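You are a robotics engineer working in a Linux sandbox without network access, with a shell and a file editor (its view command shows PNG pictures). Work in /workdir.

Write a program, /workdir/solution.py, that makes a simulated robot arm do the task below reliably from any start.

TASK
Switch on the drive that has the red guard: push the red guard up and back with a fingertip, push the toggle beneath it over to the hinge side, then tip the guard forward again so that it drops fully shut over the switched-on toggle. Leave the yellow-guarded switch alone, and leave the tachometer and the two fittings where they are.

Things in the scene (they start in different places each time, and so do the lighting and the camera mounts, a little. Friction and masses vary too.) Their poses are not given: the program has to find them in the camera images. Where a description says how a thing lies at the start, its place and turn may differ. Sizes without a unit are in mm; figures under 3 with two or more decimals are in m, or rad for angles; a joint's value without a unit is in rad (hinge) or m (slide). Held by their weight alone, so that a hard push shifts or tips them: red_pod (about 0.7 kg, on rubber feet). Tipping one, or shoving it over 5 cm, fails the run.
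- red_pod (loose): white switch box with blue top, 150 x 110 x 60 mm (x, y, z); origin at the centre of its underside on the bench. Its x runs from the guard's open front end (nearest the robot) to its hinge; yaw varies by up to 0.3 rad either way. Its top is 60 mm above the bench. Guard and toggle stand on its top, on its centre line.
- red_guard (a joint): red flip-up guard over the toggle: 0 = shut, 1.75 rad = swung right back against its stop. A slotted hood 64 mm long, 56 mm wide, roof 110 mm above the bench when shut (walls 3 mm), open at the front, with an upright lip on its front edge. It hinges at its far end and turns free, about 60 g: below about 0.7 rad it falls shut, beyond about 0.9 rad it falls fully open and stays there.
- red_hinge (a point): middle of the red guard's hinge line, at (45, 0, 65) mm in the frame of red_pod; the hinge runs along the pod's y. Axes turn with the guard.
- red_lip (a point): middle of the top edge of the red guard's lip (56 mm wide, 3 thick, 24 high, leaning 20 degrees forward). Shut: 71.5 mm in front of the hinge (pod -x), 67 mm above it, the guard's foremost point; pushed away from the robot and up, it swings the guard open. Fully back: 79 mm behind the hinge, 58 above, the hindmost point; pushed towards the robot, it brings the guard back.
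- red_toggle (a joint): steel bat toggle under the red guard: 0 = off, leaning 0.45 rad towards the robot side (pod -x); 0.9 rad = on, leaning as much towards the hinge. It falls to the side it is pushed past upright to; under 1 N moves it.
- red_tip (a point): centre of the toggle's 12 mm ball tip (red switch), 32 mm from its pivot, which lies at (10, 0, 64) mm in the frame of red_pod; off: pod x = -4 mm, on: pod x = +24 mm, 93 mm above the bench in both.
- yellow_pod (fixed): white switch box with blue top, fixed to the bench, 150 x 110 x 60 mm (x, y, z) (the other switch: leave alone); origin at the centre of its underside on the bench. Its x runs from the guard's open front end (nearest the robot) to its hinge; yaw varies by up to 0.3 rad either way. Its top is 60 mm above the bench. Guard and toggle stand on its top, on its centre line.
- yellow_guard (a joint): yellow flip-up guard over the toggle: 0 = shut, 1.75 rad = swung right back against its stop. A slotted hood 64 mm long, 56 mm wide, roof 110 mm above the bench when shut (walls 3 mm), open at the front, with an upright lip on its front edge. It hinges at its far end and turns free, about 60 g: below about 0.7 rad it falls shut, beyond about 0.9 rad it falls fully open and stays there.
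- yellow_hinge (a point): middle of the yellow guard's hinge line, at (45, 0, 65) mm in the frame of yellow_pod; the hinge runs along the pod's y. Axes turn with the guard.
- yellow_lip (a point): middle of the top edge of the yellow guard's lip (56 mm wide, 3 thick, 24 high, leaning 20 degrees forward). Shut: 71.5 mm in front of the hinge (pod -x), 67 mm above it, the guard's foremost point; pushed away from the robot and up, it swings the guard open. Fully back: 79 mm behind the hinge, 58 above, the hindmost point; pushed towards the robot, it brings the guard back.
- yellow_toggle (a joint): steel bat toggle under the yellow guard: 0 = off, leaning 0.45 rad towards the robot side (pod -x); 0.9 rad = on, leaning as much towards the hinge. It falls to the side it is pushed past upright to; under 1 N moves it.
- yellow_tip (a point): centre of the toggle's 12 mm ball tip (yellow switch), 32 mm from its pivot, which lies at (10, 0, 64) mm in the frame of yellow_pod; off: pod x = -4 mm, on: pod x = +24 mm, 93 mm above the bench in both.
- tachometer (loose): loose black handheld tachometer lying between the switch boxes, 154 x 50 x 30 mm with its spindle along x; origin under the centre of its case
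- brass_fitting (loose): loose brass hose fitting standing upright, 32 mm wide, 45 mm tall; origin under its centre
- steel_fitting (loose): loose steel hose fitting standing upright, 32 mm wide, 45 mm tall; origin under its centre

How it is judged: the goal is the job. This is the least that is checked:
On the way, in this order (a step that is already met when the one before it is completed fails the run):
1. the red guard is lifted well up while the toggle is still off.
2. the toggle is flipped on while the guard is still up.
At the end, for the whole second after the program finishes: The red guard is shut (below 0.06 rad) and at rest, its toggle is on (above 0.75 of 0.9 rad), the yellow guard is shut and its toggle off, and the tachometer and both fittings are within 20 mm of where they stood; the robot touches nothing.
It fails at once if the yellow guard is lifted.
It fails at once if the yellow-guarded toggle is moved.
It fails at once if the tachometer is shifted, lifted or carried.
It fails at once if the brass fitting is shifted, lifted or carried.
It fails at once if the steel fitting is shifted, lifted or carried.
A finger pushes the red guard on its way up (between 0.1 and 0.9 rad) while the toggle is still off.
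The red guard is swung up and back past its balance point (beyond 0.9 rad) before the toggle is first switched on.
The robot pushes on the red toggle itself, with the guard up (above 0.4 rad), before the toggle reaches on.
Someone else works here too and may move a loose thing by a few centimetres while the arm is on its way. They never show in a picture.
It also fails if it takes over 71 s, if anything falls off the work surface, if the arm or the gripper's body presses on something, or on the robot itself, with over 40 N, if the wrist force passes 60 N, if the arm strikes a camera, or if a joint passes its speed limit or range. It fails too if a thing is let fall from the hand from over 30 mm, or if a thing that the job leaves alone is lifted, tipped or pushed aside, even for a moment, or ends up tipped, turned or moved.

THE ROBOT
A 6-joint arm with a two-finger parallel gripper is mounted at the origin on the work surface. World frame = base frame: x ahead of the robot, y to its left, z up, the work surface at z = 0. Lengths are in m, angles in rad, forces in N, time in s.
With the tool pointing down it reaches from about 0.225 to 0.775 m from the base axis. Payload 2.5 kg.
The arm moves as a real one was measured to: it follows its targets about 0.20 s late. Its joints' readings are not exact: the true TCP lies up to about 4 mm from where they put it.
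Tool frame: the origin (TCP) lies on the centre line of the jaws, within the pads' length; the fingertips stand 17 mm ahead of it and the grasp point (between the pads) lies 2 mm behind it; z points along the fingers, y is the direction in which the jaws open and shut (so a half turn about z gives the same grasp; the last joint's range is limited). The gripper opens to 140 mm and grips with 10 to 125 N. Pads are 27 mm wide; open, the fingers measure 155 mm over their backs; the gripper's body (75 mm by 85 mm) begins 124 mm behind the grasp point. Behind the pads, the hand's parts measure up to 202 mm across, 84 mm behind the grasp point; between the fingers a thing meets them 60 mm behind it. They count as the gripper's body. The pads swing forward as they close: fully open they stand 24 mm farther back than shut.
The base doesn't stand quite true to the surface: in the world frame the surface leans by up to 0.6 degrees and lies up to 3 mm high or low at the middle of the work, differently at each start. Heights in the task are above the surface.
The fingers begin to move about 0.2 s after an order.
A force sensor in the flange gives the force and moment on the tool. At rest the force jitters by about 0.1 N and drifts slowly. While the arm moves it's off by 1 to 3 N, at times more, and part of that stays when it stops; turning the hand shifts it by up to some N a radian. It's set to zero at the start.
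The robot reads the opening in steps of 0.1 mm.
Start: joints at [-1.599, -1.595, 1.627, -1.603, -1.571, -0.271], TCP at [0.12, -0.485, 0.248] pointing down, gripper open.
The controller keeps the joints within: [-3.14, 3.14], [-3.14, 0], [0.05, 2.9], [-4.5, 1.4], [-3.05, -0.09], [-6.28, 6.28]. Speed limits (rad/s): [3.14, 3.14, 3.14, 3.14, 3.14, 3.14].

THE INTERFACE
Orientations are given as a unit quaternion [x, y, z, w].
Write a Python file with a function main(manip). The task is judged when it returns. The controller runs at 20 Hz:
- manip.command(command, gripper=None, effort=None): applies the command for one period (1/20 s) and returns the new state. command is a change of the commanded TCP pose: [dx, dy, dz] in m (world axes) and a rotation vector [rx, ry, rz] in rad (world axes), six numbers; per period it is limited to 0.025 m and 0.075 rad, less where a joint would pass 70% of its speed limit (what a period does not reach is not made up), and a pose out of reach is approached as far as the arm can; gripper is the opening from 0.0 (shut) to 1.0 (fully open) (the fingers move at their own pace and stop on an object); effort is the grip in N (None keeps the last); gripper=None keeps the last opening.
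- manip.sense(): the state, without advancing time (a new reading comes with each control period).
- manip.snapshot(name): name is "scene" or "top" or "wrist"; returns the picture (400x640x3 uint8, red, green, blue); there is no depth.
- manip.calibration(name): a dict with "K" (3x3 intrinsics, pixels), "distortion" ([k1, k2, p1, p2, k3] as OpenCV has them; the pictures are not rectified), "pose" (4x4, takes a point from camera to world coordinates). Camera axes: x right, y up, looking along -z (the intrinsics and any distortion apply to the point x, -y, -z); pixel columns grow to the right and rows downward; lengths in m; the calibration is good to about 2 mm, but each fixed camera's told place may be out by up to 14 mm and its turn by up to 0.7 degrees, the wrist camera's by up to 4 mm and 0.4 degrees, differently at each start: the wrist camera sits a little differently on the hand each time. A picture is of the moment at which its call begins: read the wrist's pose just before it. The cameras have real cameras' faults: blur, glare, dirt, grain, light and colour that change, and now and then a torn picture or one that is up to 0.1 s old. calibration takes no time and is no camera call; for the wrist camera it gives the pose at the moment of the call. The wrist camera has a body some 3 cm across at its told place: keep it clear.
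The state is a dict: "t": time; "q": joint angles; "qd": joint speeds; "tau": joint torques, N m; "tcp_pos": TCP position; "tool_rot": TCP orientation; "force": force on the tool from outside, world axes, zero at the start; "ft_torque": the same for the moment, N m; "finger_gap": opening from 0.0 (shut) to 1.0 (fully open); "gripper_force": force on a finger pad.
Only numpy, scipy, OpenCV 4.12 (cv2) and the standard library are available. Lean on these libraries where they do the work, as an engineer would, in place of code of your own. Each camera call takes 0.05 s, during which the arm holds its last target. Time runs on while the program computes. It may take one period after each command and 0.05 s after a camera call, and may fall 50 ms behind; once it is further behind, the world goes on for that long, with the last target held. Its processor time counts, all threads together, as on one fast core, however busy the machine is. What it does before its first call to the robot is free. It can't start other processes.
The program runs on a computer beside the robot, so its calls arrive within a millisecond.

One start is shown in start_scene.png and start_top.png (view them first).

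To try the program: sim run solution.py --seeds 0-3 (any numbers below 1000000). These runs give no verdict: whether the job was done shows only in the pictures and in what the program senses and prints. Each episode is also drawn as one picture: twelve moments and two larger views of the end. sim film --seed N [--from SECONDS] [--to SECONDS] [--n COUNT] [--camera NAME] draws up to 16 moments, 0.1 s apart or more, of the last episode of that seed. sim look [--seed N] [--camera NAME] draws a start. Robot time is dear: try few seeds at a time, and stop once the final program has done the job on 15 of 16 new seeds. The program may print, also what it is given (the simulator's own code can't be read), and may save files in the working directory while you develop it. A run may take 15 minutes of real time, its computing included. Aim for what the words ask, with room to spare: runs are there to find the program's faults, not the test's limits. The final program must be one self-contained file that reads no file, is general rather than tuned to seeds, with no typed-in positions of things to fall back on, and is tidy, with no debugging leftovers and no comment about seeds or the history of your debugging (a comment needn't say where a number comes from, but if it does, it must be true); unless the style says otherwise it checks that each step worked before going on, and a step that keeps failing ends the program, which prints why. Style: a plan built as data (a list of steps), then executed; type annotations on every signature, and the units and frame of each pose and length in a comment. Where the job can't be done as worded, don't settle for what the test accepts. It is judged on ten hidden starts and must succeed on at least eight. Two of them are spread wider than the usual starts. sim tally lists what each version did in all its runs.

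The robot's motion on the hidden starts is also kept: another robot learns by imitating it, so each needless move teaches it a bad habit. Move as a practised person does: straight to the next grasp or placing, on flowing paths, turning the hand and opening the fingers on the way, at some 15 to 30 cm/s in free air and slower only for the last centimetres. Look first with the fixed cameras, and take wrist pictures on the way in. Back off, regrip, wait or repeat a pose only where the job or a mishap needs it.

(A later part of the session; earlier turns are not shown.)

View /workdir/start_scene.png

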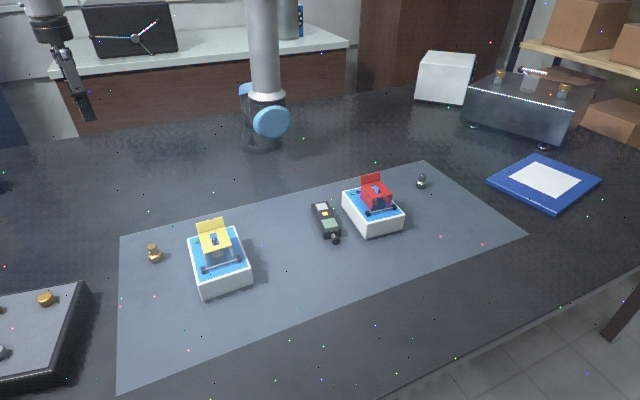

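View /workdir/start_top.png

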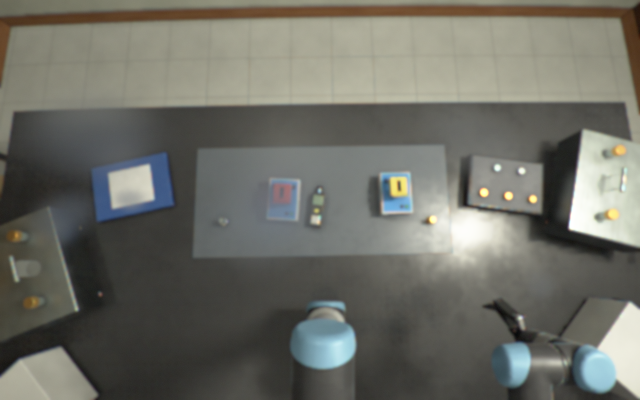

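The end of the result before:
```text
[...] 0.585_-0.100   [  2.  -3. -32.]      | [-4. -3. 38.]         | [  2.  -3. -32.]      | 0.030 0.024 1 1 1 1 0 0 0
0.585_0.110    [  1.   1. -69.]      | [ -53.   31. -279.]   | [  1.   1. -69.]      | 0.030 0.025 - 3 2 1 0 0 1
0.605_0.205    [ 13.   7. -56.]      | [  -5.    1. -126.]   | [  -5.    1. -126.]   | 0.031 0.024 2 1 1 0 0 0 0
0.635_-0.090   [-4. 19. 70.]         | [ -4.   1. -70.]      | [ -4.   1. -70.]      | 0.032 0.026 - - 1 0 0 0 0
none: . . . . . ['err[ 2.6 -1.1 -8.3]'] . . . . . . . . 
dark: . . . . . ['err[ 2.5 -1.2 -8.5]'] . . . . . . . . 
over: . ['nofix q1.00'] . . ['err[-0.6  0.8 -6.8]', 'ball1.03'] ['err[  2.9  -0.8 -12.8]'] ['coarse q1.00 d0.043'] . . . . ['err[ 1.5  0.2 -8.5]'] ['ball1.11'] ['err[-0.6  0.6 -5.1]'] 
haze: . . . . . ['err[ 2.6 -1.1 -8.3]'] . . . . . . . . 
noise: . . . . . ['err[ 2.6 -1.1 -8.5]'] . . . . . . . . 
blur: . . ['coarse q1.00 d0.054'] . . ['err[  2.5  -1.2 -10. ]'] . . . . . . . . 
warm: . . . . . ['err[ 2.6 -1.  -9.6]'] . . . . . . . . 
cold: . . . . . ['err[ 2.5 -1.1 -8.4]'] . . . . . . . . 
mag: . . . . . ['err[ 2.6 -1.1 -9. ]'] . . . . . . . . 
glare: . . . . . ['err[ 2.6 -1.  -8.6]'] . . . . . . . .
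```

```bash
cd /workdir; cat solution.py; awk 'length>120' solution.py
```

```bash
cd /workdir; cat > fault.py <<'E'

OFF=np.array([0.03,0.025,0,0.15]);S=dict(moved=False)
_fp=Robot.find_pod
Robot.find_pod=lambda s:_fp(s)+OFF
_ob=Robot.observe
def _o(s,**k):
    if not S['moved'] and np.linalg.norm(s.manip.sense()['tcp_pos'][:2]-s.pod[:2])<0.13: S['moved']=True;print('moved at',s.now())
    v,f=_ob(s,**k)
    if f is not None and not S['moved']: f+=OFF
    return v,f
Robot.observe=_o
E
cat solution.py fault.py wrap.py > devf.py; sim run devf.py --seeds 137 | tee d/out.txt; python3 summ.py $(grep -o 'd/run_[^ ]*' d/out.txt)
```

View /workdir/d/m.png

```text
"""Switch on the red-guarded drive: lift the guard, push the toggle over, tip the guard shut.

The shut jaws, pointing down, serve as one finger. The fixed cameras find the pod, wrist pictures
taken on the way in refine its pose, and the plan (a list of steps in the pod's frame) is run as one
flowing path, each step being checked in a wrist picture as the hand passes its end.

Units are m, rad, s and N. Frames:
  world  the robot's base: x ahead, y left, z up
  pod    centre of the red pod's underside: x towards the hinge, z up
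  tool   the TCP: z along the fingers, y along the jaws' travel, x towards the wrist camera
A pod pose is [x, y, z, yaw] (m, rad) in the world frame.
"""
from __future__ import annotations

from collections import Counter
from dataclasses import dataclass, replace
from typing import Any, Callable, Iterator

import cv2
import numpy as np
from scipy.interpolate import PchipInterpolator
from scipy.ndimage import gaussian_filter1d, map_coordinates
from scipy.optimize import least_squares
from scipy.spatial.transform import Rotation

cv2.setNumThreads(1)
Array = np.ndarray

# The switch: m, pod frame, guard shut. Pairs are (x, z) unless marked otherwise.
PLATE_HALF = np.array([0.069, 0.049])  # (x, y) half sizes of the blue plate
PLATE_Z = 0.060
HINGE = np.array([0.045, 0.065])
LIP_TOP = np.array([-0.0265, 0.132])
ROOF_FRONT = np.array([-0.019, 0.110])
ROOF_BACK = np.array([0.045, 0.110])
WALL_FOOT = np.array([-0.019, 0.065])
GUARD_HALF_WIDTH = 0.028
GUARD_STOP = 1.75  # rad
PIVOT = np.array([0.010, 0.064])
NUT_RADIUS = 0.011
BALL_ON = np.array([0.024, 0.093])
BALL_RADIUS = 0.006

# The shut jaws: m, tool frame.
TIP_AHEAD = 0.017  # along z
TIP_HALF_X = 0.0135
TIP_HALF_Y = 0.0075


# ---------------------------------------------------------------- geometry

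def pod_frame(pod: Array) -> Array:
    """4x4 transform (m) from the pod frame to the world frame."""
    frame = np.eye(4)
    frame[:3, :3] = Rotation.from_euler("z", pod[3]).as_matrix()
    frame[:3, 3] = pod[:3]
    return frame


def transform(frame: Array, points: Array) -> Array:
    """Points (m, one per row) taken through a 4x4 transform."""
    return points @ frame[:3, :3].T + frame[:3, 3]


def swung(point: Array, angle: float) -> Array:
    """Where a point (x, z in m, pod frame) of the shut guard lies at a guard angle (rad)."""
    c, s = np.cos(angle), np.sin(angle)
    return HINGE + np.array([[c, s], [-s, c]]) @ (point - HINGE)


# ---------------------------------------------------------------- vision

@dataclass(frozen=True)
class View:
    """A picture and the camera that took it."""
    image: Array  # RGB
    intrinsics: Array  # px
    distortion: Array
    pose: Array  # 4x4, m, camera (OpenCV axes) to world frame

    def project(self, points: Array) -> Array:
        """Pixels (column, row) of points (m, world frame)."""
        local = transform(np.linalg.inv(self.pose), points)
        return cv2.projectPoints(local, np.zeros(3), np.zeros(3), self.intrinsics, self.distortion)[0][:, 0]

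    def rectify(self, pod: Array, height: float, cells: int, cell: float) -> tuple[Array, Array]:
        """The picture laid on the plane z = height (m, pod frame), and the mask of the part in view.

        Rows run along the pod's x and columns along its y, `cells` cells of `cell` m to either side.
        """
        grid = np.array([[0, cell, -cells * cell], [cell, 0, -cells * cell], [0, 0, height], [0, 0, 1]])
        to_camera = (np.linalg.inv(self.pose) @ pod_frame(pod) @ grid)[:3]
        u, v = cv2.initUndistortRectifyMap(self.intrinsics, self.distortion, np.linalg.inv(to_camera),
                                           np.eye(3), (2 * cells + 1,) * 2, cv2.CV_32FC1)
        seen = (u >= 0) & (v >= 0) & (u < self.image.shape[1] - 1) & (v < self.image.shape[0] - 1)
        flat = cv2.remap(self.image, u, v, cv2.INTER_LINEAR, borderMode=cv2.BORDER_REPLICATE)
        return flat.astype(np.float32), seen


def white_balanced(image: Array) -> Array:
    """The picture without its colour cast; most of its middle is grey bench."""
    sample = image[100:300:4, 100:540:4].reshape(-1, 3) + 1.0
    gains = np.median(sample[:, 1:2] / sample, axis=0)
    return cv2.transform(image, np.diag(gains / gains.max()))


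def redness(rgb: Array) -> Array:
    """Above zero on red; zero on grey, yellow and blue."""
    r, g, b = np.moveaxis(rgb, -1, 0)
    return np.maximum(r - g - np.abs(g - b), 0) / (r + 30)


def blueness(rgb: Array) -> Array:
    """Above zero on the plate's blue; zero on grey, red and yellow."""
    r, g, b = np.moveaxis(rgb, -1, 0)
    return np.maximum((g + b) / 2 - r, 0) / (b + 30)


def search_pod(views: list[View], around: Array, reach: float, cell: float) -> Array | None:
    """Rough pose of the pod, a blue plate with a red roof on it; None if the views show no such thing.

    The search covers `reach` m to either side of `around` (x, y in m, world frame) in steps of `cell` m.
    """
    origin = np.array([*around, 0.0, 0.0])
    half = round(0.092 / cell)
    cells = half + round(reach / cell)
    reds, tops = [], []
    for view in views:
        flat, seen = view.rectify(origin, ROOF_FRONT[1], cells, cell)
        reds.append(redness(flat) * seen)
        flat, seen = view.rectify(origin, PLATE_Z, cells, cell)
        tops.append(np.maximum((blueness(flat) + 0.3 * redness(flat)) * seen, 0.8 * reds[-1]))
    side = round(2 * GUARD_HALF_WIDTH / cell) | 1
    roof = cv2.blur(sum(reds), (side, side))
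    roof = np.clip(roof / max(0.85 * roof[half:-half, half:-half].max(), 0.04), 0, 1)
    roof_offset = (LIP_TOP[0] + ROOF_BACK[0]) / 2 / cell  # cells along the pod's x

    x, y = np.mgrid[-half:half + 1, -half:half + 1] * cell
    best, pod = 0.35, None  # the least match that counts
    for yaw in np.linspace(-1.12, 1.12, 33):  # rad
        c, s = np.cos(yaw), np.sin(yaw)
        plate = np.float32((np.abs(c * x + s * y) < PLATE_HALF[0]) & (np.abs(c * y - s * x) < PLATE_HALF[1]))
        match = np.max([cv2.matchTemplate(top, plate, cv2.TM_CCOEFF_NORMED) for top in tops], axis=0)
        i, j = round(c * roof_offset), round(s * roof_offset)
        _, score, _, (column, row) = cv2.minMaxLoc(match * roof[half + i:i - half, half + j:j - half])
        if score > best:
            best, pod = score, origin + [(row + half - cells) * cell, (column + half - cells) * cell, 0.0, yaw]
    return pod


def plate_edges(view: View, pod: Array, band: float) -> tuple[Array, Array]:
    """Points where the blue plate meets its white rim, and their outward normals (x, y; m, pod frame).

    They are sought within `band` m of where the pod pose puts them.
    """
    cell, cells = 0.0005, 180
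    flat, seen = view.rectify(pod, PLATE_Z, cells, cell)
    flat = cv2.blur(flat, (3, 3))
    across = np.arange(-band, band, cell)
    margin = 5  # cells to either side of an edge at which its colours are read
    points, normals = [], []
    for normal in np.array([[1, 0], [-1, 0], [0, 1], [0, -1]]):
        along = np.abs(normal[::-1])
        stations = (normal + np.linspace(-0.88, 0.88, 24)[:, None] * along) * PLATE_HALF
        samples = stations[:, None] + across[:, None] * normal
        i, j = np.moveaxis(np.rint(samples / cell).astype(int) + cells, -1, 0)
        colour = flat[i, j]
        rise = gaussian_filter1d(colour[..., 0], 1.5, axis=1, order=1)
        inner, outer = np.roll(colour, margin, axis=1), np.roll(colour, -margin, axis=1)
        is_rim = (blueness(inner) > 1.5 * blueness(outer) + 0.02) & (redness(outer) < 0.08)
        rise *= is_rim & np.roll(seen[i, j], -margin, axis=1)
        rise[:, :margin] = rise[:, -margin:] = 0
        found = np.flatnonzero(rise.max(axis=1) > 1.5)
        points.append(samples[found, rise[found].argmax(axis=1)])
        normals.append(np.tile(normal, (len(found), 1)))
    return np.vstack(points), np.vstack(normals)


def fit_pod(view: View, pod: Array) -> Array | None:
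    """A rough pod pose refined on the plate's outline; None if too little of the outline fits."""
    for band in (0.016, 0.007):  # m
        points, normals = plate_edges(view, pod, band)
        if len(points) < 36:
            return None
        nominal = np.abs(normals) @ PLATE_HALF
        outward = (points * normals).sum(axis=1) - nominal
        lever = points[:, 0] * normals[:, 1] - points[:, 1] * normals[:, 0]
        model = np.column_stack([normals, lever, nominal])
        fit = least_squares(lambda p: model @ p - outward, np.zeros(4), lambda p: model,
                            loss="soft_l1", f_scale=0.0005, x_scale="jac", max_nfev=25)
        dx, dy, turn, growth = fit.x
        # A plate that looks larger than it should lies nearer to the camera.
        eye = view.pose[:3, 3]
        centre = eye + (transform(pod_frame(pod), np.array([dx, dy, PLATE_Z])) - eye) / (1 + growth)
        pod = np.append(centre - [0, 0, PLATE_Z], pod[3] + turn)
    _, per_side = np.unique(normals[np.abs(fit.fun) < 0.0012], axis=0, return_counts=True)
    sound = np.count_nonzero(per_side >= 4) >= 3 and per_side.sum() >= 36 and abs(pod[2]) < 0.02
    return pod if sound else None


def guard_angle(view: View, pod: Array) -> float:
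    """Guard angle (rad) whose outline best covers the red in the picture; nan if none does."""
    angles = np.linspace(0, GUARD_STOP, 15)
    corners = np.array([[x, y, z] for angle in angles
                        for x, z in (swung(p, angle) for p in (LIP_TOP, ROOF_FRONT, ROOF_BACK, HINGE, WALL_FOOT))
                        for y in (-GUARD_HALF_WIDTH, GUARD_HALF_WIDTH)])  # m, pod frame
    faces = ([0, 1, 3, 2], [2, 3, 5, 4], [2, 4, 6, 8], [3, 5, 7, 9])  # lip, roof and side walls
    pixels = np.rint(view.project(transform(pod_frame(pod), corners)) / 2).astype(np.int32)
    red = redness(cv2.pyrDown(view.image).astype(np.float32))
    masks = np.zeros((len(angles), *red.shape), np.uint8)
    for mask, outline in zip(masks, pixels.reshape(len(angles), -1, 2)):
        for face in faces:
            cv2.fillConvexPoly(mask, outline[face], 1)
    swept = masks.any(axis=0)
    inside, red = masks[:, swept], red[swept]
    match = inside @ red / (np.sqrt(inside.sum(axis=1)) * np.linalg.norm(red) + 1e-9)
    return float(angles[match.argmax()]) if match.max() > 0.6 else float("nan")


def ball_evidence(view: View, pod: Array) -> float:
    """How many times better the toggle's outline fits with the ball on the hinge side than without it.

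    Switched on, the ball juts out from the toggle's round nut over the blue plate.
    """
    cell, cells, slack = 0.0005, 80, 6  # m; half size of the patch and the play allowed, in cells
    eye = transform(np.linalg.inv(pod_frame(pod)), view.pose[:3, 3])  # m, pod frame
    x, y = np.mgrid[-cells:cells + 1, -cells:cells + 1] * cell

    def hidden_by(centre: Array, radius: float) -> Array:
        scale = (eye[2] - PLATE_Z) / (eye[2] - centre[1])
        return np.hypot(x - eye[0] - scale * (centre[0] - eye[0]), y - eye[1] * (1 - scale)) < scale * radius

    nut, ball = hidden_by(PIVOT, NUT_RADIUS), hidden_by(BALL_ON, BALL_RADIUS)
    rows, columns = np.nonzero((x > PIVOT[0] + 0.002) & (x < BALL_ON[0] + 0.008) & (np.abs(y) < 0.018))
    top, bottom, left, right = rows.min(), rows.max(), columns.min(), columns.max()
    blue = blueness(view.rectify(pod, PLATE_Z, cells, cell)[0])[top - slack:bottom + slack, left - slack:right + slack]
    misfits = []
    for hidden in (nut, nut | ball):
        outline = cv2.GaussianBlur((~hidden).astype(np.float32), (0, 0), 2.5)[top:bottom, left:right]
        misfits.append(1.001 - cv2.matchTemplate(blue, outline, cv2.TM_CCOEFF_NORMED).max())
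    return float(misfits[0] / misfits[1])


def mount_error(views: list[View], tool: Array) -> Array:
    """Shift (m, camera frame) of the wrist camera that puts the shut fingertips where they are seen.

    `tool` is the tool's pose (4x4, m, world frame) in the last view. The fingers' outline is the
    one that all the views share.
    """
    view = views[-1]
    across, down = np.linspace(-TIP_HALF_Y, TIP_HALF_Y, 16), np.linspace(TIP_AHEAD - 0.022, TIP_AHEAD, 16)
    edges = [np.array([[TIP_HALF_X, y, TIP_AHEAD] for y in across]),  # m, tool frame
             np.array([[TIP_HALF_X, y, z] for y in (-TIP_HALF_Y, TIP_HALF_Y) for z in down])]
    end, sides = (view.project(transform(tool, edge))[:, ::-1] for edge in edges)  # px (row, column)
    corner = np.rint(end.mean(axis=0)).astype(int) - 32
    crops = np.array([v.image[corner[0]:corner[0] + 64, corner[1]:corner[1] + 64] for v in views], np.float32)
    shifts = np.mgrid[-10:10.1:0.5, -10:10.1:0.5].reshape(2, -1)  # px
    score = np.ones(shifts.shape[1])
    for axis, pixels in ((1, end), (2, sides)):
        slope = np.linalg.norm(gaussian_filter1d(crops, 0.8, axis=axis, order=1), axis=-1)
        shared = np.exp(np.log(slope + 1).mean(axis=0))
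        score *= map_coordinates(shared, (pixels - corner).T[:, :, None] + shifts[:, None], order=1).mean(axis=0)
    row, column = shifts[:, score.argmax()]
    depth = transform(np.linalg.inv(view.pose) @ tool, edges[0].mean(axis=0))[2]
    return -np.array([column, row, 0]) * depth / view.intrinsics[0, 0]


# ---------------------------------------------------------------- the plan

FREE, NEAR, TOUCH = 0.28, 0.16, 0.08  # m/s: in free air, around the switch, pushing


@dataclass(frozen=True)
class Waypoint:
    """A place for the middle of the fingertips (m, pod frame) and the speed on the way to it (m/s)."""
    x: float
    y: float
    z: float
    speed: float


@dataclass(frozen=True)
class Step:
    """A stretch of the path and the check that it did its work."""
    name: str
    path: list[Waypoint]
    check: Callable[[Robot], bool]  # takes a picture as the hand passes the path's end
    complaint: str  # what a failed check means
    retry: list[Waypoint]  # the path for another try
    watch: Callable[[Robot], None] | None = None  # takes the wrist pictures wanted along the path


def front(x: float, z: float, speed: float) -> Waypoint:
    """The fingertips' edge on the hinge side at (x, z) (m, pod frame)."""
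    return Waypoint(x - TIP_HALF_X, 0.0, z, speed)


def rear(x: float, z: float, speed: float) -> Waypoint:
    """The fingertips' edge on the robot's side at (x, z) (m, pod frame)."""
    return Waypoint(x + TIP_HALF_X, 0.0, z, speed)


def below_lip(angle: float, depth: float) -> Array:
    """The point (x, z in m, pod frame) `depth` m below the lip's free edge at a guard angle (rad)."""
    return swung(LIP_TOP, angle) - [0.0, depth]


def build_plan(start: Array, pod: Array) -> list[Step]:
    """The job as a list of steps, for fingertips that begin at `start` (m, world frame)."""
    # The way in bows away from the base and stays above both guards until it is near the centre line.
    to_world = pod_frame(pod)
    to_pod = np.linalg.inv(to_world)
    entry = np.array([-0.085, 0.045 * np.sign(transform(to_pod, start)[1]), 0.180])  # m, pod frame
    bow = (start + transform(to_world, entry)) / 2 + [0, 0, 0.015]  # m, world frame
    bow[:2] *= max(1.0, 0.40 / np.linalg.norm(bow[:2]))
    descend = [front(-0.054, 0.142, NEAR), front(-0.048, 0.117, NEAR)]

    # A level push would bind: the fingertips meet the lip and the ball already rising, and ride on their arcs.
    low_on_lip = np.array([-0.022, 0.113])  # (x, z), m, pod frame
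    lift = [front(-0.041, 0.096, NEAR), front(*below_lip(0.0, 0.020), TOUCH), front(*below_lip(0.25, 0.016), TOUCH),
            *(front(*swung(low_on_lip, angle), TOUCH) for angle in (0.6, 0.9, 1.17)), front(0.012, 0.129, NEAR)]
    flip = [front(-0.018, 0.111, NEAR), front(-0.026, 0.092, NEAR), front(-0.020, 0.078, NEAR),
            front(-0.009, 0.082, TOUCH), front(0.003, 0.086, TOUCH), front(0.013, 0.087, TOUCH),
            front(0.010, 0.105, NEAR)]
    tip_forward = [front(0.034, 0.140, FREE), front(0.090, 0.149, FREE), rear(0.126, 0.141, FREE),
                   rear(0.141, 0.115, NEAR), rear(0.137, 0.086, NEAR), rear(*below_lip(GUARD_STOP, 0.020), TOUCH),
                   rear(*below_lip(1.5, 0.016), TOUCH),
                   *(rear(*below_lip(angle, 0.014), TOUCH) for angle in (1.25, 1.0, 0.75, 0.48)),
                   front(-0.035, 0.170, NEAR)]

    return [
        Step("approach the red guard", [Waypoint(*transform(to_pod, bow), FREE), Waypoint(*entry, FREE), *descend],
             Robot.pod_is_located, "the wrist camera gives no steady pose for the red pod",
             retry=[front(-0.075, 0.180, NEAR), *descend], watch=Robot.watch_pod),
        Step("lift the guard", lift,
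             Robot.guard_is_open, "the guard is not seen standing open",
             retry=[front(-0.020, 0.150, NEAR), *descend, *lift]),
        Step("push the toggle over", flip,
             Robot.toggle_is_on, "the toggle is not seen on the hinge side",
             retry=[front(0.005, 0.120, NEAR), *flip]),
        Step("tip the guard shut", tip_forward,
             Robot.guard_is_shut, "the guard is not seen shut",
             retry=[front(0.0, 0.175, NEAR), *tip_forward]),
    ]


# ---------------------------------------------------------------- motion

PERIOD = 0.05  # s
ARM_LAG = 0.20  # s
ACCELERATION = 0.7  # m/s^2
UPRIGHT_REACH = 0.775  # m from the base axis; farther out, the hand leans
WRIST_TO_TIP = 0.34  # m
FORCE_LIMIT = 20.0  # N
AIM_GLIDE = np.array([0.008, 0.008, 0.008, 0.03])  # m and rad per period, world frame
PICTURE_INTERVAL = 0.25  # s
SIGHT_RANGE = 0.24  # m from fingertips to pod, measured level
TRIES = 3


class Failure(Exception):
    """The job cannot go on; the message says why."""


class Blocked(Exception):
    """The hand met something solid."""


def time_path(start: Array, waypoints: list[Waypoint]) -> tuple[PchipInterpolator, Array]:
    """A smooth rest-to-rest path (s to m, pod frame) from `start`, and the time (s) at each waypoint."""
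    knots = np.array([start, *([w.x, w.y, w.z] for w in waypoints)])
    chord = np.append(0, np.cumsum(np.linalg.norm(np.diff(knots, axis=0), axis=1) + 1e-6))
    along = np.linspace(0, chord[-1], round(chord[-1] / 0.001) + 3)
    points = PchipInterpolator(chord, knots)(along)
    moves = np.diff(points, axis=0)
    lengths = np.linalg.norm(moves, axis=1) + 1e-9
    bend = np.linalg.norm(np.diff(moves / lengths[:, None], axis=0), axis=1) / lengths[1:]  # 1/m
    speed = np.zeros(len(along))
    speed[1:-1] = np.minimum(np.array([w.speed for w in waypoints])[np.searchsorted(chord[1:], along[1:-1])],
                             np.sqrt(ACCELERATION / (bend + 1e-9)))
    for i, length in enumerate(lengths):
        speed[i + 1] = min(speed[i + 1], (speed[i] ** 2 + 2 * ACCELERATION * length) ** 0.5)
    for i, length in reversed(list(enumerate(lengths))):
        speed[i] = min(speed[i], (speed[i + 1] ** 2 + 2 * ACCELERATION * length) ** 0.5)
    times = np.append(0, np.cumsum(2 * lengths / (speed[1:] + speed[:-1])))
    return PchipInterpolator(times, points), np.interp(chord[1:], along, times)


def tool_pose(state: dict[str, Any]) -> Array:
    """4x4 transform (m) from the tool frame to the world frame."""
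    pose = np.eye(4)
    pose[:3, :3] = Rotation.from_quat(state["tool_rot"]).as_matrix()
    pose[:3, 3] = state["tcp_pos"]
    return pose


def pod_distance(a: Array, b: Array) -> float:
    """How far (m) two pod poses lie apart on the bench, their turn counted at 0.1 m from the centre."""
    return float(np.linalg.norm((a - b) * [1, 1, 0, 0.1]))


class Robot:
    """The arm, its cameras and what they have shown of the red pod."""

    def __init__(self, manip: Any) -> None:
        self.manip = manip
        state = manip.sense()
        self.position = np.array(state["tcp_pos"])  # commanded TCP, m, world frame
        self.rotation = Rotation.from_quat(state["tool_rot"])  # commanded, tool to world frame
        self.mount = np.zeros(3)  # correction of the wrist camera's place, m, camera frame
        self.finger_views: list[View] = []
        self.fixes: list[Array] = []  # pod poses from single wrist pictures
        self.last_picture = -np.inf  # s
        self.pod = self.find_pod()  # best known pod pose
        self.aim = self.pod.copy()  # pod pose that the path hangs on; glides towards self.pod

    def now(self) -> float:
        """Time (s)."""
        return float(self.manip.sense()["t"])

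    def fingertips(self) -> Array:
        """Commanded middle of the fingertips (m, world frame)."""
        return self.position + self.rotation.apply([0, 0, TIP_AHEAD])

    def look(self, camera: str) -> View:
        """A picture, with the camera's told pose."""
        told = self.manip.calibration(camera)
        image = white_balanced(cv2.medianBlur(self.manip.snapshot(camera), 3))
        return View(image, told["K"], told["distortion"], told["pose"] @ np.diag([1.0, -1.0, -1.0, 1.0]))

    def find_pod(self) -> Array:
        """Rough pod pose from the fixed cameras, anywhere within reach ahead of the robot."""
        middle_of_reach = np.array([0.5, 0.0])  # (x, y), m, world frame
        for _ in range(TRIES):
            pod = search_pod([self.look("top"), self.look("scene")], middle_of_reach, reach=0.46, cell=0.006)
            if pod is not None:
                return pod
        raise Failure("the fixed cameras show no pod with a red guard")

    def observe(self, guard_shut: bool) -> tuple[View, Array | None]:
        """A wrist picture with its corrected camera, and the pod pose fitted in it, if any."""
        state = self.manip.sense()
        view, self.last_picture = self.look("wrist"), state["t"]
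        if state["finger_gap"] < 0.005 and len(self.finger_views) < 6:
            self.finger_views.append(view)
            self.mount = mount_error(self.finger_views, tool_pose(state))
        pose = view.pose.copy()
        pose[:3, 3] = transform(view.pose, self.mount)
        view = replace(view, pose=pose)
        rough = search_pod([view], self.pod[:2], reach=0.10, cell=0.003) if guard_shut else self.pod
        fix = None if rough is None else fit_pod(view, rough)
        if fix is not None:
            self.fixes.append(fix)
        return view, fix

    def adopt_fix(self) -> bool:
        """Take the latest fix for the pod's pose if one of the two before bears it out (a picture may be stale)."""
        agreeing = [fix for fix in self.fixes[-3:] if pod_distance(fix, self.fixes[-1]) < 0.004]
        if len(agreeing) > 1:
            self.pod = np.median(agreeing, axis=0)
            self.pod[2] = np.percentile([fix[2] for fix in self.fixes[-6:]], 70)  # stale ones read low in a descent
        return len(agreeing) > 1

    def watch_pod(self) -> None:
        """Follow the pod from when it comes into the wrist camera's sight, since someone may move it."""
        if np.linalg.norm(self.position[:2] - self.pod[:2]) < SIGHT_RANGE:
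            self.pod_is_located()

    def pod_is_located(self) -> bool:
        """Whether a new picture confirms the pod pose that the hand is aiming at."""
        _, fix = self.observe(guard_shut=True)
        return fix is not None and self.adopt_fix() and pod_distance(self.pod, self.aim) < 0.005

    def guard_is_open(self) -> bool:
        """Whether the guard is seen well past its balance point."""
        view, fix = self.observe(guard_shut=False)
        return guard_angle(view, self.pod if fix is None else fix) > 1.3

    def toggle_is_on(self) -> bool:
        """Whether the toggle's ball has appeared on the hinge side."""
        view, fix = self.observe(guard_shut=False)
        return ball_evidence(view, self.pod if fix is None else fix) > 1.0

    def guard_is_shut(self) -> bool:
        """Whether the guard is seen lying shut."""
        view, fix = self.observe(guard_shut=True)
        return guard_angle(view, self.pod if fix is None else fix) < 0.06

    def drive(self, tip: Array, yaw: float) -> None:
        """For one period, send the shut fingertips to `tip` (m) with the hand at `yaw` (rad); world frame."""
        lean = np.arcsin(np.clip((np.linalg.norm(tip[:2]) - UPRIGHT_REACH) / WRIST_TO_TIP, 0, 0.35))
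        rotation = Rotation.from_euler("ZYX", [yaw, -lean, np.pi])
        position = tip - rotation.apply([0, 0, TIP_AHEAD])
        shift, turn = position - self.position, (rotation * self.rotation.inv()).as_rotvec()
        shift /= max(1.0, np.linalg.norm(shift) / 0.020)  # within the controller's limits per period
        turn /= max(1.0, np.linalg.norm(turn) / 0.070)
        state = self.manip.command([*shift, *turn], gripper=0.0, effort=20.0)
        self.position = self.position + shift
        self.rotation = Rotation.from_rotvec(turn) * self.rotation

    def back_off(self) -> None:
        """Take the load off the hand by raising it 0.05 m."""
        tip, yaw = self.fingertips(), self.rotation.as_euler("ZYX")[0]
        for rise in np.linspace(0.01, 0.05, 8):  # m
            self.drive(tip + [0, 0, rise], yaw)

    def run(self, steps: list[Step]) -> Iterator[Step]:
        """Move through the steps without stopping, yielding each as it passes its check; stop at one that fails."""
        self.aim = self.pod.copy()
        start = transform(np.linalg.inv(pod_frame(self.aim)), self.fingertips())  # m, pod frame
        path, times = time_path(start, [w for step in steps for w in step.path])
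        ends = times[np.cumsum([len(step.path) for step in steps]) - 1]  # s
        extra_yaw = self.rotation.as_euler("ZYX")[0] - self.aim[3]  # rad, turned out during the first step
        began = self.now()

        def advance() -> None:
            t = self.now() - began + PERIOD
            self.aim += np.clip(0.35 * (self.pod - self.aim), -AIM_GLIDE, AIM_GLIDE)
            turned = min(t / (0.8 * ends[0]), 1.0)
            self.drive(transform(pod_frame(self.aim), path(min(t, times[-1]))),
                       self.aim[3] + extra_yaw * (1 - turned ** 2 * (3 - 2 * turned)))
            if np.linalg.norm(self.manip.sense()["force"]) > FORCE_LIMIT:
                raise Blocked(f"the hand met more than {FORCE_LIMIT:.0f} N")

        for step, end in zip(steps, ends):
            while self.now() - began + PERIOD < end + ARM_LAG:
                if step.watch and self.now() - self.last_picture > PICTURE_INTERVAL - PERIOD / 2:
                    step.watch(self)
                advance()
            if not step.check(self):
                advance()  # one faulty picture is no reason to stop
                if not step.check(self):
                    return
            yield step

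    def confirm(self, step: Step) -> bool:
        """Repeat a step's check with the hand at rest, bringing the pod's pose up to date."""
        for _ in range(3):
            for _ in range(3):
                self.manip.command([0.0] * 6)
            if step.check(self):
                return True
        self.adopt_fix()
        return False


def execute(robot: Robot, plan: list[Step]) -> None:
    """Run the plan, trying a failed step again until it has had its tries."""
    failures: Counter[str] = Counter()
    remaining = list(plan)
    while remaining:
        try:
            for _ in robot.run(list(remaining)):
                remaining.pop(0)
            if not remaining or robot.confirm(remaining[0]):
                remaining = remaining[1:]
                continue
            reason = remaining[0].complaint
        except Blocked as blocked:
            robot.back_off()
            reason = str(blocked)
        step = remaining[0]
        failures[step.name] += 1
        if failures[step.name] == TRIES:
            raise Failure(f"could not {step.name}: {reason}")
        print(f"Trying again to {step.name}: {reason}")
        remaining[0] = replace(step, path=step.retry)


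def main(manip: Any) -> None:
    """Find the red pod, build the plan and execute it."""
    try:
        robot = Robot(manip)
        execute(robot, build_plan(robot.fingertips(), robot.pod))
        print("Done: the toggle is on and the red guard is shut.")
    except Failure as failure:
        print(f"Stopped: {failure}")
```

```text
seed 137: ran (14.8 s)
  peaks (forces smoothed over 0.04 s; joint_speed as a share of its limit): {'wrist_N': 4.91, 'joint_speed': 0.32}
  printed:
    moved at 3.05
    Trying again to approach the red guard: the wrist camera gives no steady pose for the red pod
    Done: the toggle is on and the red guard is shut.
    d/run_0.680_0.067.pkl p0 p0 p0 p0 p0 p0 p0 p0 p0 p0 p0 c0 p1 p1 p1 p1 p1 p1 p1 g1 t1 g1
seed 137 drawn, picture: /workdir/pics/film_21_137.png
1 run
d/run_0.680_0.067.pkl pod [ 665.6   48.4    2.  -409.2] coarse- [ 14.4  18.6  -2.  279.2] mount [-1.3  3.5]
   fixes 2.30:(35 47 -4) 2.55:(29 27 -3) 2.80:(30 26 -1) 3.05:(3 5 -7) 3.30:(0 1 -0) 3.55:(0 1 0) 3.65:(0 1 -1) 3.75:(0 0 -1) 3.95:(0 0 -0) 4.15:(0 0 0) 4.35:(0 0 -0) 4.60:(0 1 0) 4.85:(0 0 -0) 5.10:(-0 0 -0) 5.35:(-0 -0 0) 5.60:(0 -0 0) 5.85:(0 0 -0) 5.95:(-0 0 -0) 8.20:(-4 2 -0) 9.50:(1 -0 -0) 13.45:(0 -0 -0)
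   open 1.75 ball 7.4 shut 0.0 dF [1.8 1.4 2.6] maxgap 0.10 elbow 0.91
```

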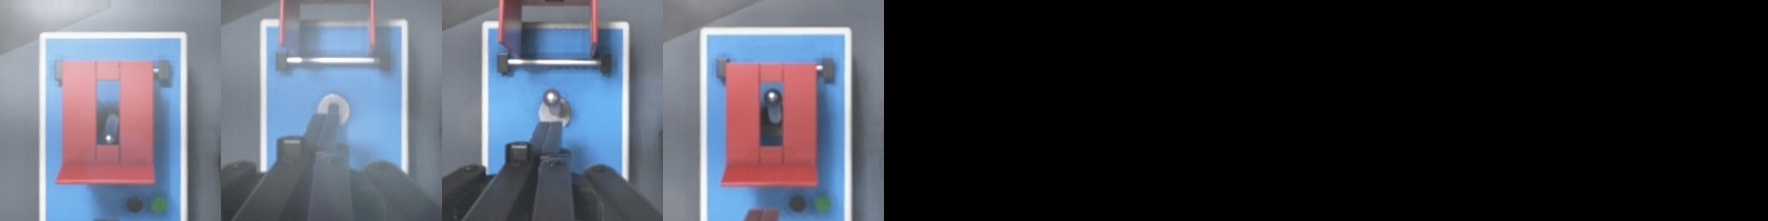

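```bash
cd /workdir; cat edh.py - > ed7.py <<'E'
rep('''        return fix is not None and self.adopt_fix() and pod_distance(self.pod, self.aim) < 0.005
''','''        if fix is None:
            return False
        speed = np.linalg.norm(self.position - self.manip.sense()["tcp_pos"]) / ARM_LAG  # m/s
        if pod_distance(fix, self.pod) > 0.008 + speed * PICTURE_AGE:  # more than a stale picture explains
            self.pod = np.array([fix[0], fix[1], self.pod[2], fix[3]])
        return self.adopt_fix() and pod_distance(self.pod, self.aim) < 0.007
''')
rep("SIGHT_RANGE = ","PICTURE_AGE = 0.1  # s, at most\nSIGHT_RANGE = ")
rep("state = self.manip.command(","self.manip.command(")
rep("    cell, cells = 0.0005, 180\n","    cell, cells = 0.0005, 180  # m; half size of the patch, in cells\n")
rep('"the wrist camera gives no steady pose for the red pod"','"the wrist camera does not confirm the red pod\'s pose"')
open('solution.py','w').write(s)
E
python3 ed7.py; cat solution.py fault.py wrap.py > devf.py; sim run devf.py --seeds 137
cat solution.py - > devg.py <<'E'

_bp=build_plan
def build_plan(start,pod):
    p=_bp(start,pod); miss=[front(-0.05,0.10,NEAR),front(-0.045,0.125,NEAR)]
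    p[1]=replace(p[1],path=miss,retry=miss)
    p[2]=replace(p[2],path=[front(-0.06,0.13,0.02)]+p[2].path)
    return p
E
sim run devg.py --seeds 16
```

```text
seed 137: ran (12.5 s)
  peaks (forces smoothed over 0.04 s; joint_speed as a share of its limit): {'wrist_N': 1.38, 'joint_speed': 0.32}
  printed:
    moved at 3.05
    Done: the toggle is on and the red guard is shut.
    d/run_0.680_0.067.pkl p0 p0 p0 p0 p0 p1 p1 g1 t1 g1
seed 137 drawn, picture: /workdir/pics/film_22_137.png
1 run
seed 16: ran (8.3 s)
  peaks (forces smoothed over 0.04 s; joint_speed as a share of its limit): {'wrist_N': 1.37, 'joint_speed': 0.22}
  printed:
    Trying again to lift the guard: the guard is not seen standing open
    Trying again to lift the guard: the guard is not seen standing open
    Stopped: could not lift the guard: the guard is not seen standing open
seed 16 drawn, picture: /workdir/pics/film_23_16.png
1 run
```

```bash
cd /workdir; sim run solution.py --seeds 500-507 > d/f1.txt; grep -v 'drawn\|printed' d/f1.txt; cat > fin.py <<'E'
import sys,re,cv2,numpy as np
T=[]
for f in re.findall(r'/workdir/pics/\S+',open(sys.argv[1]).read()):
    im=cv2.imread(f);t=np.hstack([cv2.resize(im[720:960,170:390],(312,340),interpolation=cv2.INTER_CUBIC),cv2.resize(im[800:1000,730:1070],(578,340))]);cv2.putText(t,f[-7:-4],(5,20),0,.7,(0,255,0),2);T.append(t)
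cv2.imwrite('d/m.png',np.vstack([np.hstack(T[i:i+2]) for i in range(0,8,2)]))
E
python3 fin.py d/f1.txt
```

View /workdir/d/m.png

```text
seed 500: ran (11.45 s)
  peaks (forces smoothed over 0.04 s; joint_speed as a share of its limit): {'wrist_N': 1.36, 'joint_speed': 0.23}
    Done: the toggle is on and the red guard is shut.
seed 501: ran (12.65 s)
  peaks (forces smoothed over 0.04 s; joint_speed as a share of its limit): {'wrist_N': 1.24, 'joint_speed': 0.24}
    Done: the toggle is on and the red guard is shut.
seed 502: ran (11.85 s)
  peaks (forces smoothed over 0.04 s; joint_speed as a share of its limit): {'wrist_N': 1.29, 'joint_speed': 0.25}
    Done: the toggle is on and the red guard is shut.
seed 503: ran (11.45 s)
  peaks (forces smoothed over 0.04 s; joint_speed as a share of its limit): {'wrist_N': 1.43, 'joint_speed': 0.36}
    Done: the toggle is on and the red guard is shut.
seed 504: ran (11.6 s)
  peaks (forces smoothed over 0.04 s; joint_speed as a share of its limit): {'wrist_N': 1.48, 'joint_speed': 0.22}
    Done: the toggle is on and the red guard is shut.
seed 505: ran (11.95 s)
  peaks (forces smoothed over 0.04 s; joint_speed as a share of its limit): {'wrist_N': 1.38, 'joint_speed': 0.25}
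    Done: the toggle is on and the red guard is shut.
seed 506: ran (12.75 s)
  peaks (forces smoothed over 0.04 s; joint_speed as a share of its limit): {'wrist_N': 1.21, 'joint_speed': 0.27}
    Done: the toggle is on and the red guard is shut.
seed 507: ran (12.9 s)
  peaks (forces smoothed over 0.04 s; joint_speed as a share of its limit): {'wrist_N': 1.21, 'joint_speed': 0.29}
    Done: the toggle is on and the red guard is shut.
8 run
```

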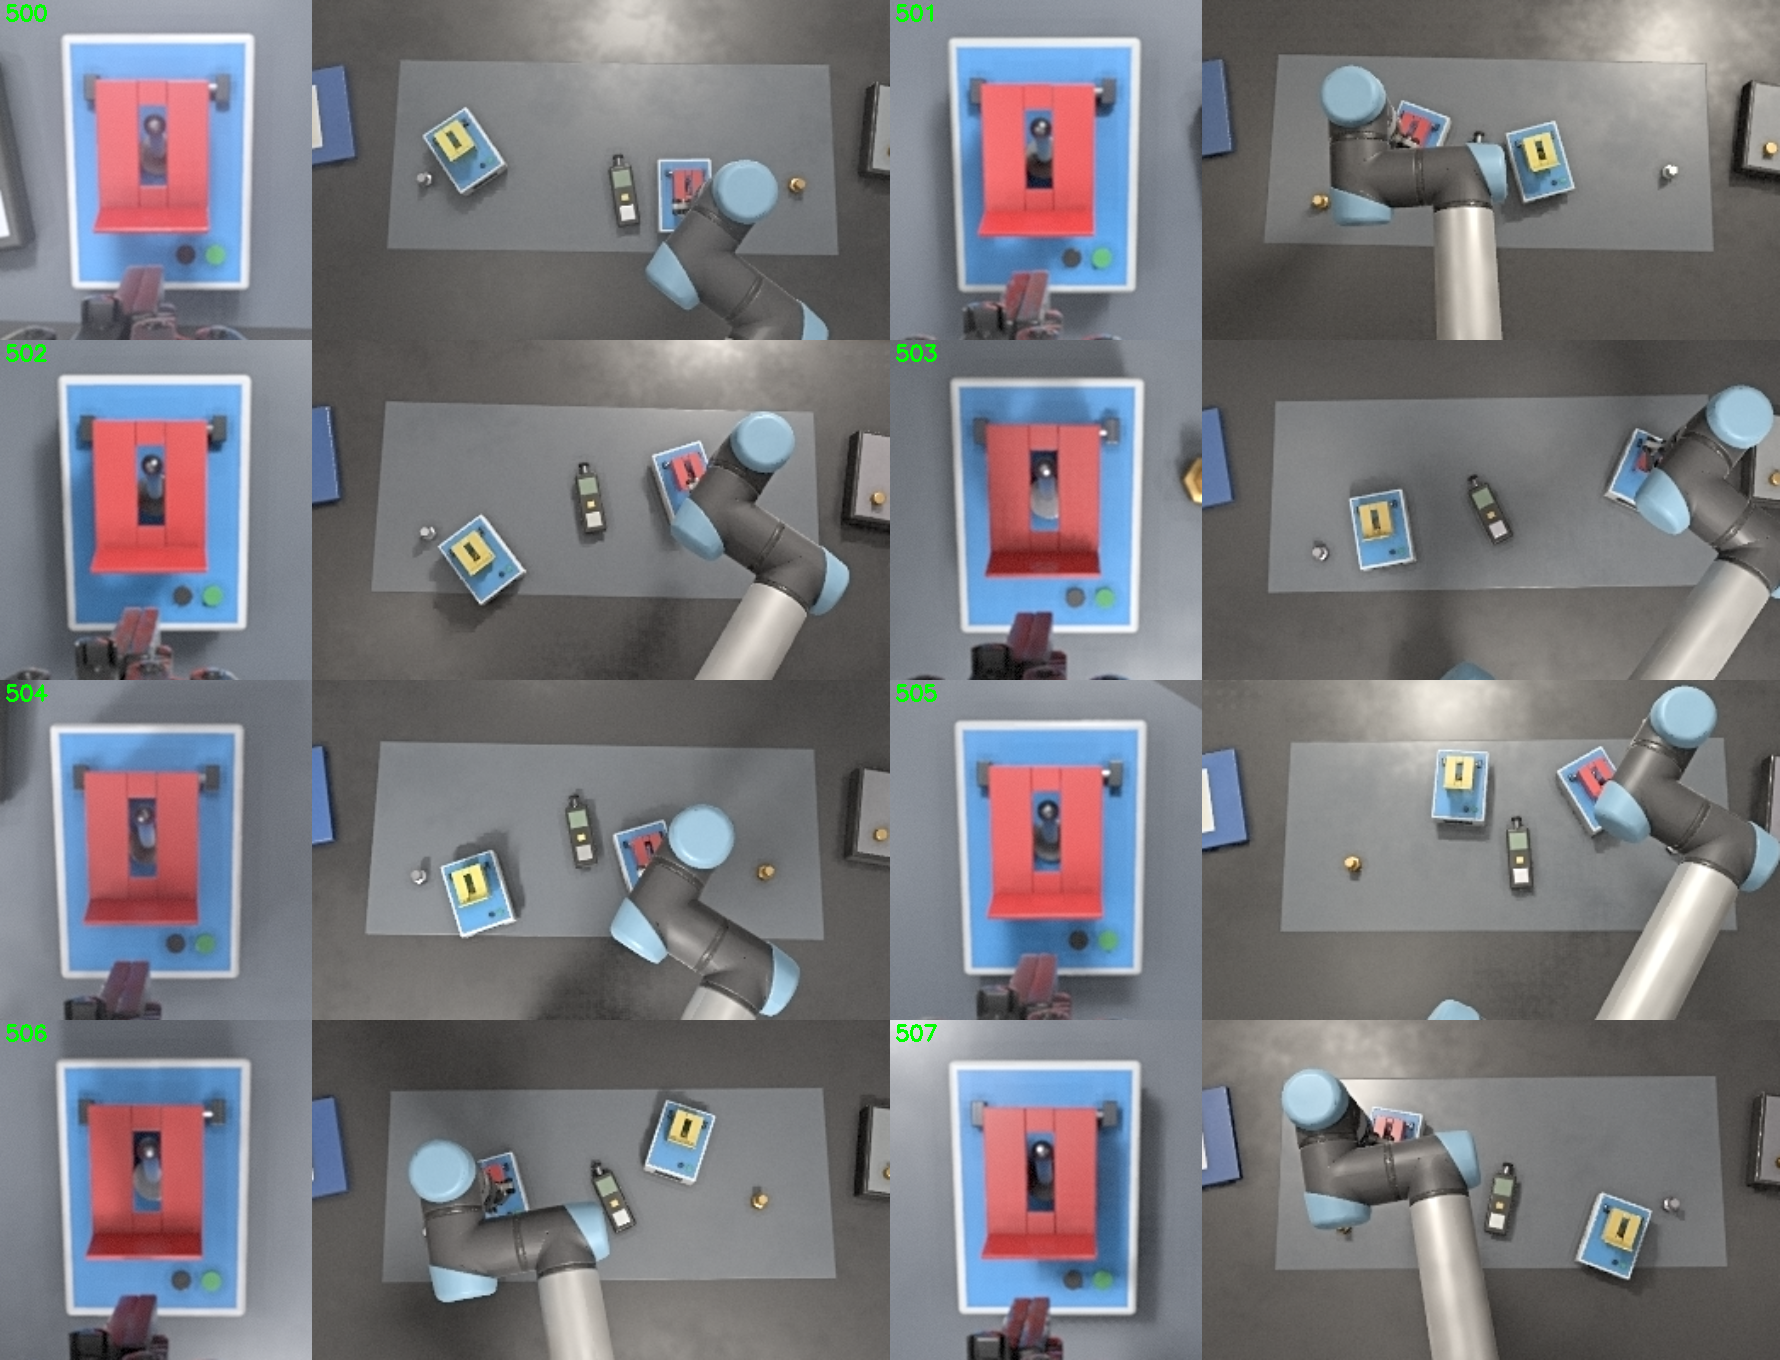

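```bash
cd /workdir; sim run solution.py --seeds 508-515 > d/f2.txt; grep -v 'drawn\|printed' d/f2.txt; python3 fin.py d/f2.txt; sim tally
```

View /workdir/d/m.png

```text
seed 508: ran (11.6 s)
  peaks (forces smoothed over 0.04 s; joint_speed as a share of its limit): {'wrist_N': 1.39, 'joint_speed': 0.3}
    Done: the toggle is on and the red guard is shut.
seed 509: ran (11.05 s)
  peaks (forces smoothed over 0.04 s; joint_speed as a share of its limit): {'wrist_N': 1.33, 'joint_speed': 0.25}
    Done: the toggle is on and the red guard is shut.
seed 510: ran (12.45 s)
  peaks (forces smoothed over 0.04 s; joint_speed as a share of its limit): {'wrist_N': 1.31, 'joint_speed': 0.26}
    Done: the toggle is on and the red guard is shut.
seed 511: ran (12.35 s)
  peaks (forces smoothed over 0.04 s; joint_speed as a share of its limit): {'wrist_N': 1.26, 'joint_speed': 0.24}
    Done: the toggle is on and the red guard is shut.
seed 512: ran (13.05 s)
  peaks (forces smoothed over 0.04 s; joint_speed as a share of its limit): {'wrist_N': 1.3, 'joint_speed': 0.26}
    Done: the toggle is on and the red guard is shut.
seed 513: ran (11.2 s)
  peaks (forces smoothed over 0.04 s; joint_speed as a share of its limit): {'wrist_N': 1.41, 'joint_speed': 0.22}
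    Done: the toggle is on and the red guard is shut.
seed 514: ran (12.45 s)
  peaks (forces smoothed over 0.04 s; joint_speed as a share of its limit): {'wrist_N': 1.34, 'joint_speed': 0.3}
    Done: the toggle is on and the red guard is shut.
seed 515: ran (11.55 s)
  peaks (forces smoothed over 0.04 s; joint_speed as a share of its limit): {'wrist_N': 1.44, 'joint_speed': 0.21}
    Done: the toggle is on and the red guard is shut.
8 run
version 1, probe.py: 1 runs, on seeds 0; peak wrist force 0 N, highest fall 0 mm, largest shift of a thing to be left alone 0 mm
version 2, probe.py: 4 runs, on seeds 2-5; peak wrist force 2 N, highest fall 0 mm, largest shift of a thing to be left alone 0 mm
version 3, dev.py: 1 runs, on seeds 3; peak wrist force 9 N, highest fall 0 mm, largest shift of a thing to be left alone 0 mm
version 4, dev.py: 4 runs, on seeds 2-5; peak wrist force 1 N, highest fall 0 mm, largest shift of a thing to be left alone 0 mm
version 5, devf.py: 2 runs, on seeds 6-7; peak wrist force 9 N, highest fall 0 mm, largest shift of a thing to be left alone 0 mm
version 6, dev.py: 8 runs, on seeds 8-15; peak wrist force 2 N, highest fall 0 mm, largest shift of a thing to be left alone 0 mm
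version 7, devf.py: 1 runs, on seeds 137; peak wrist force 5 N, highest fall 0 mm, largest shift of a thing to be left alone 0 mm
version 8, devf.py: 1 runs, on seeds 137; peak wrist force 1 N, highest fall 0 mm, largest shift of a thing to be left alone 0 mm
version 9, devg.py: 1 runs, on seeds 16; peak wrist force 1 N, highest fall 0 mm, largest shift of a thing to be left alone 0 mm
version 10, solution.py as it stands: 16 runs, on seeds 500-515; peak wrist force 2 N, highest fall 0 mm, largest shift of a thing to be left alone 0 mm
```

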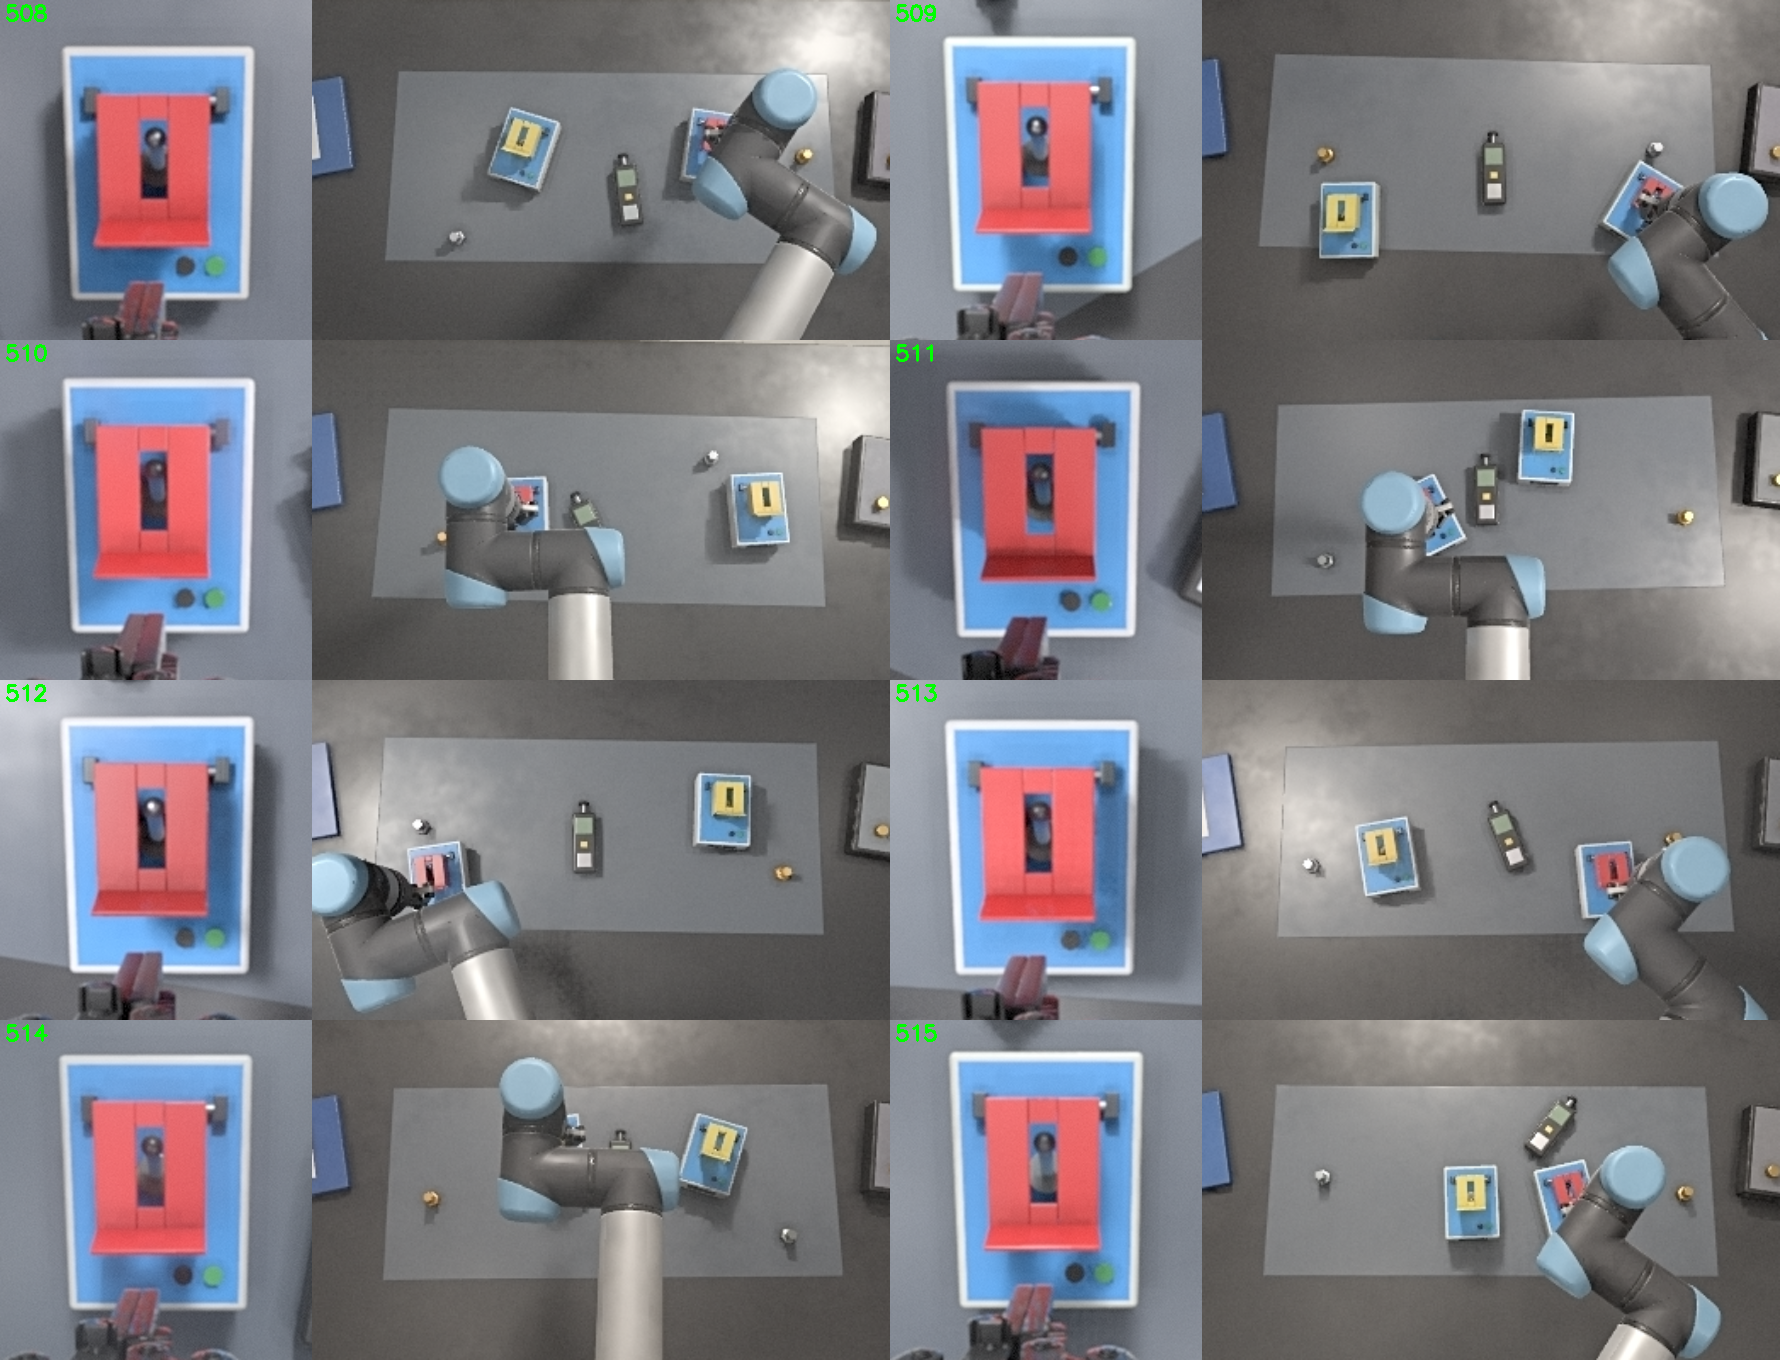

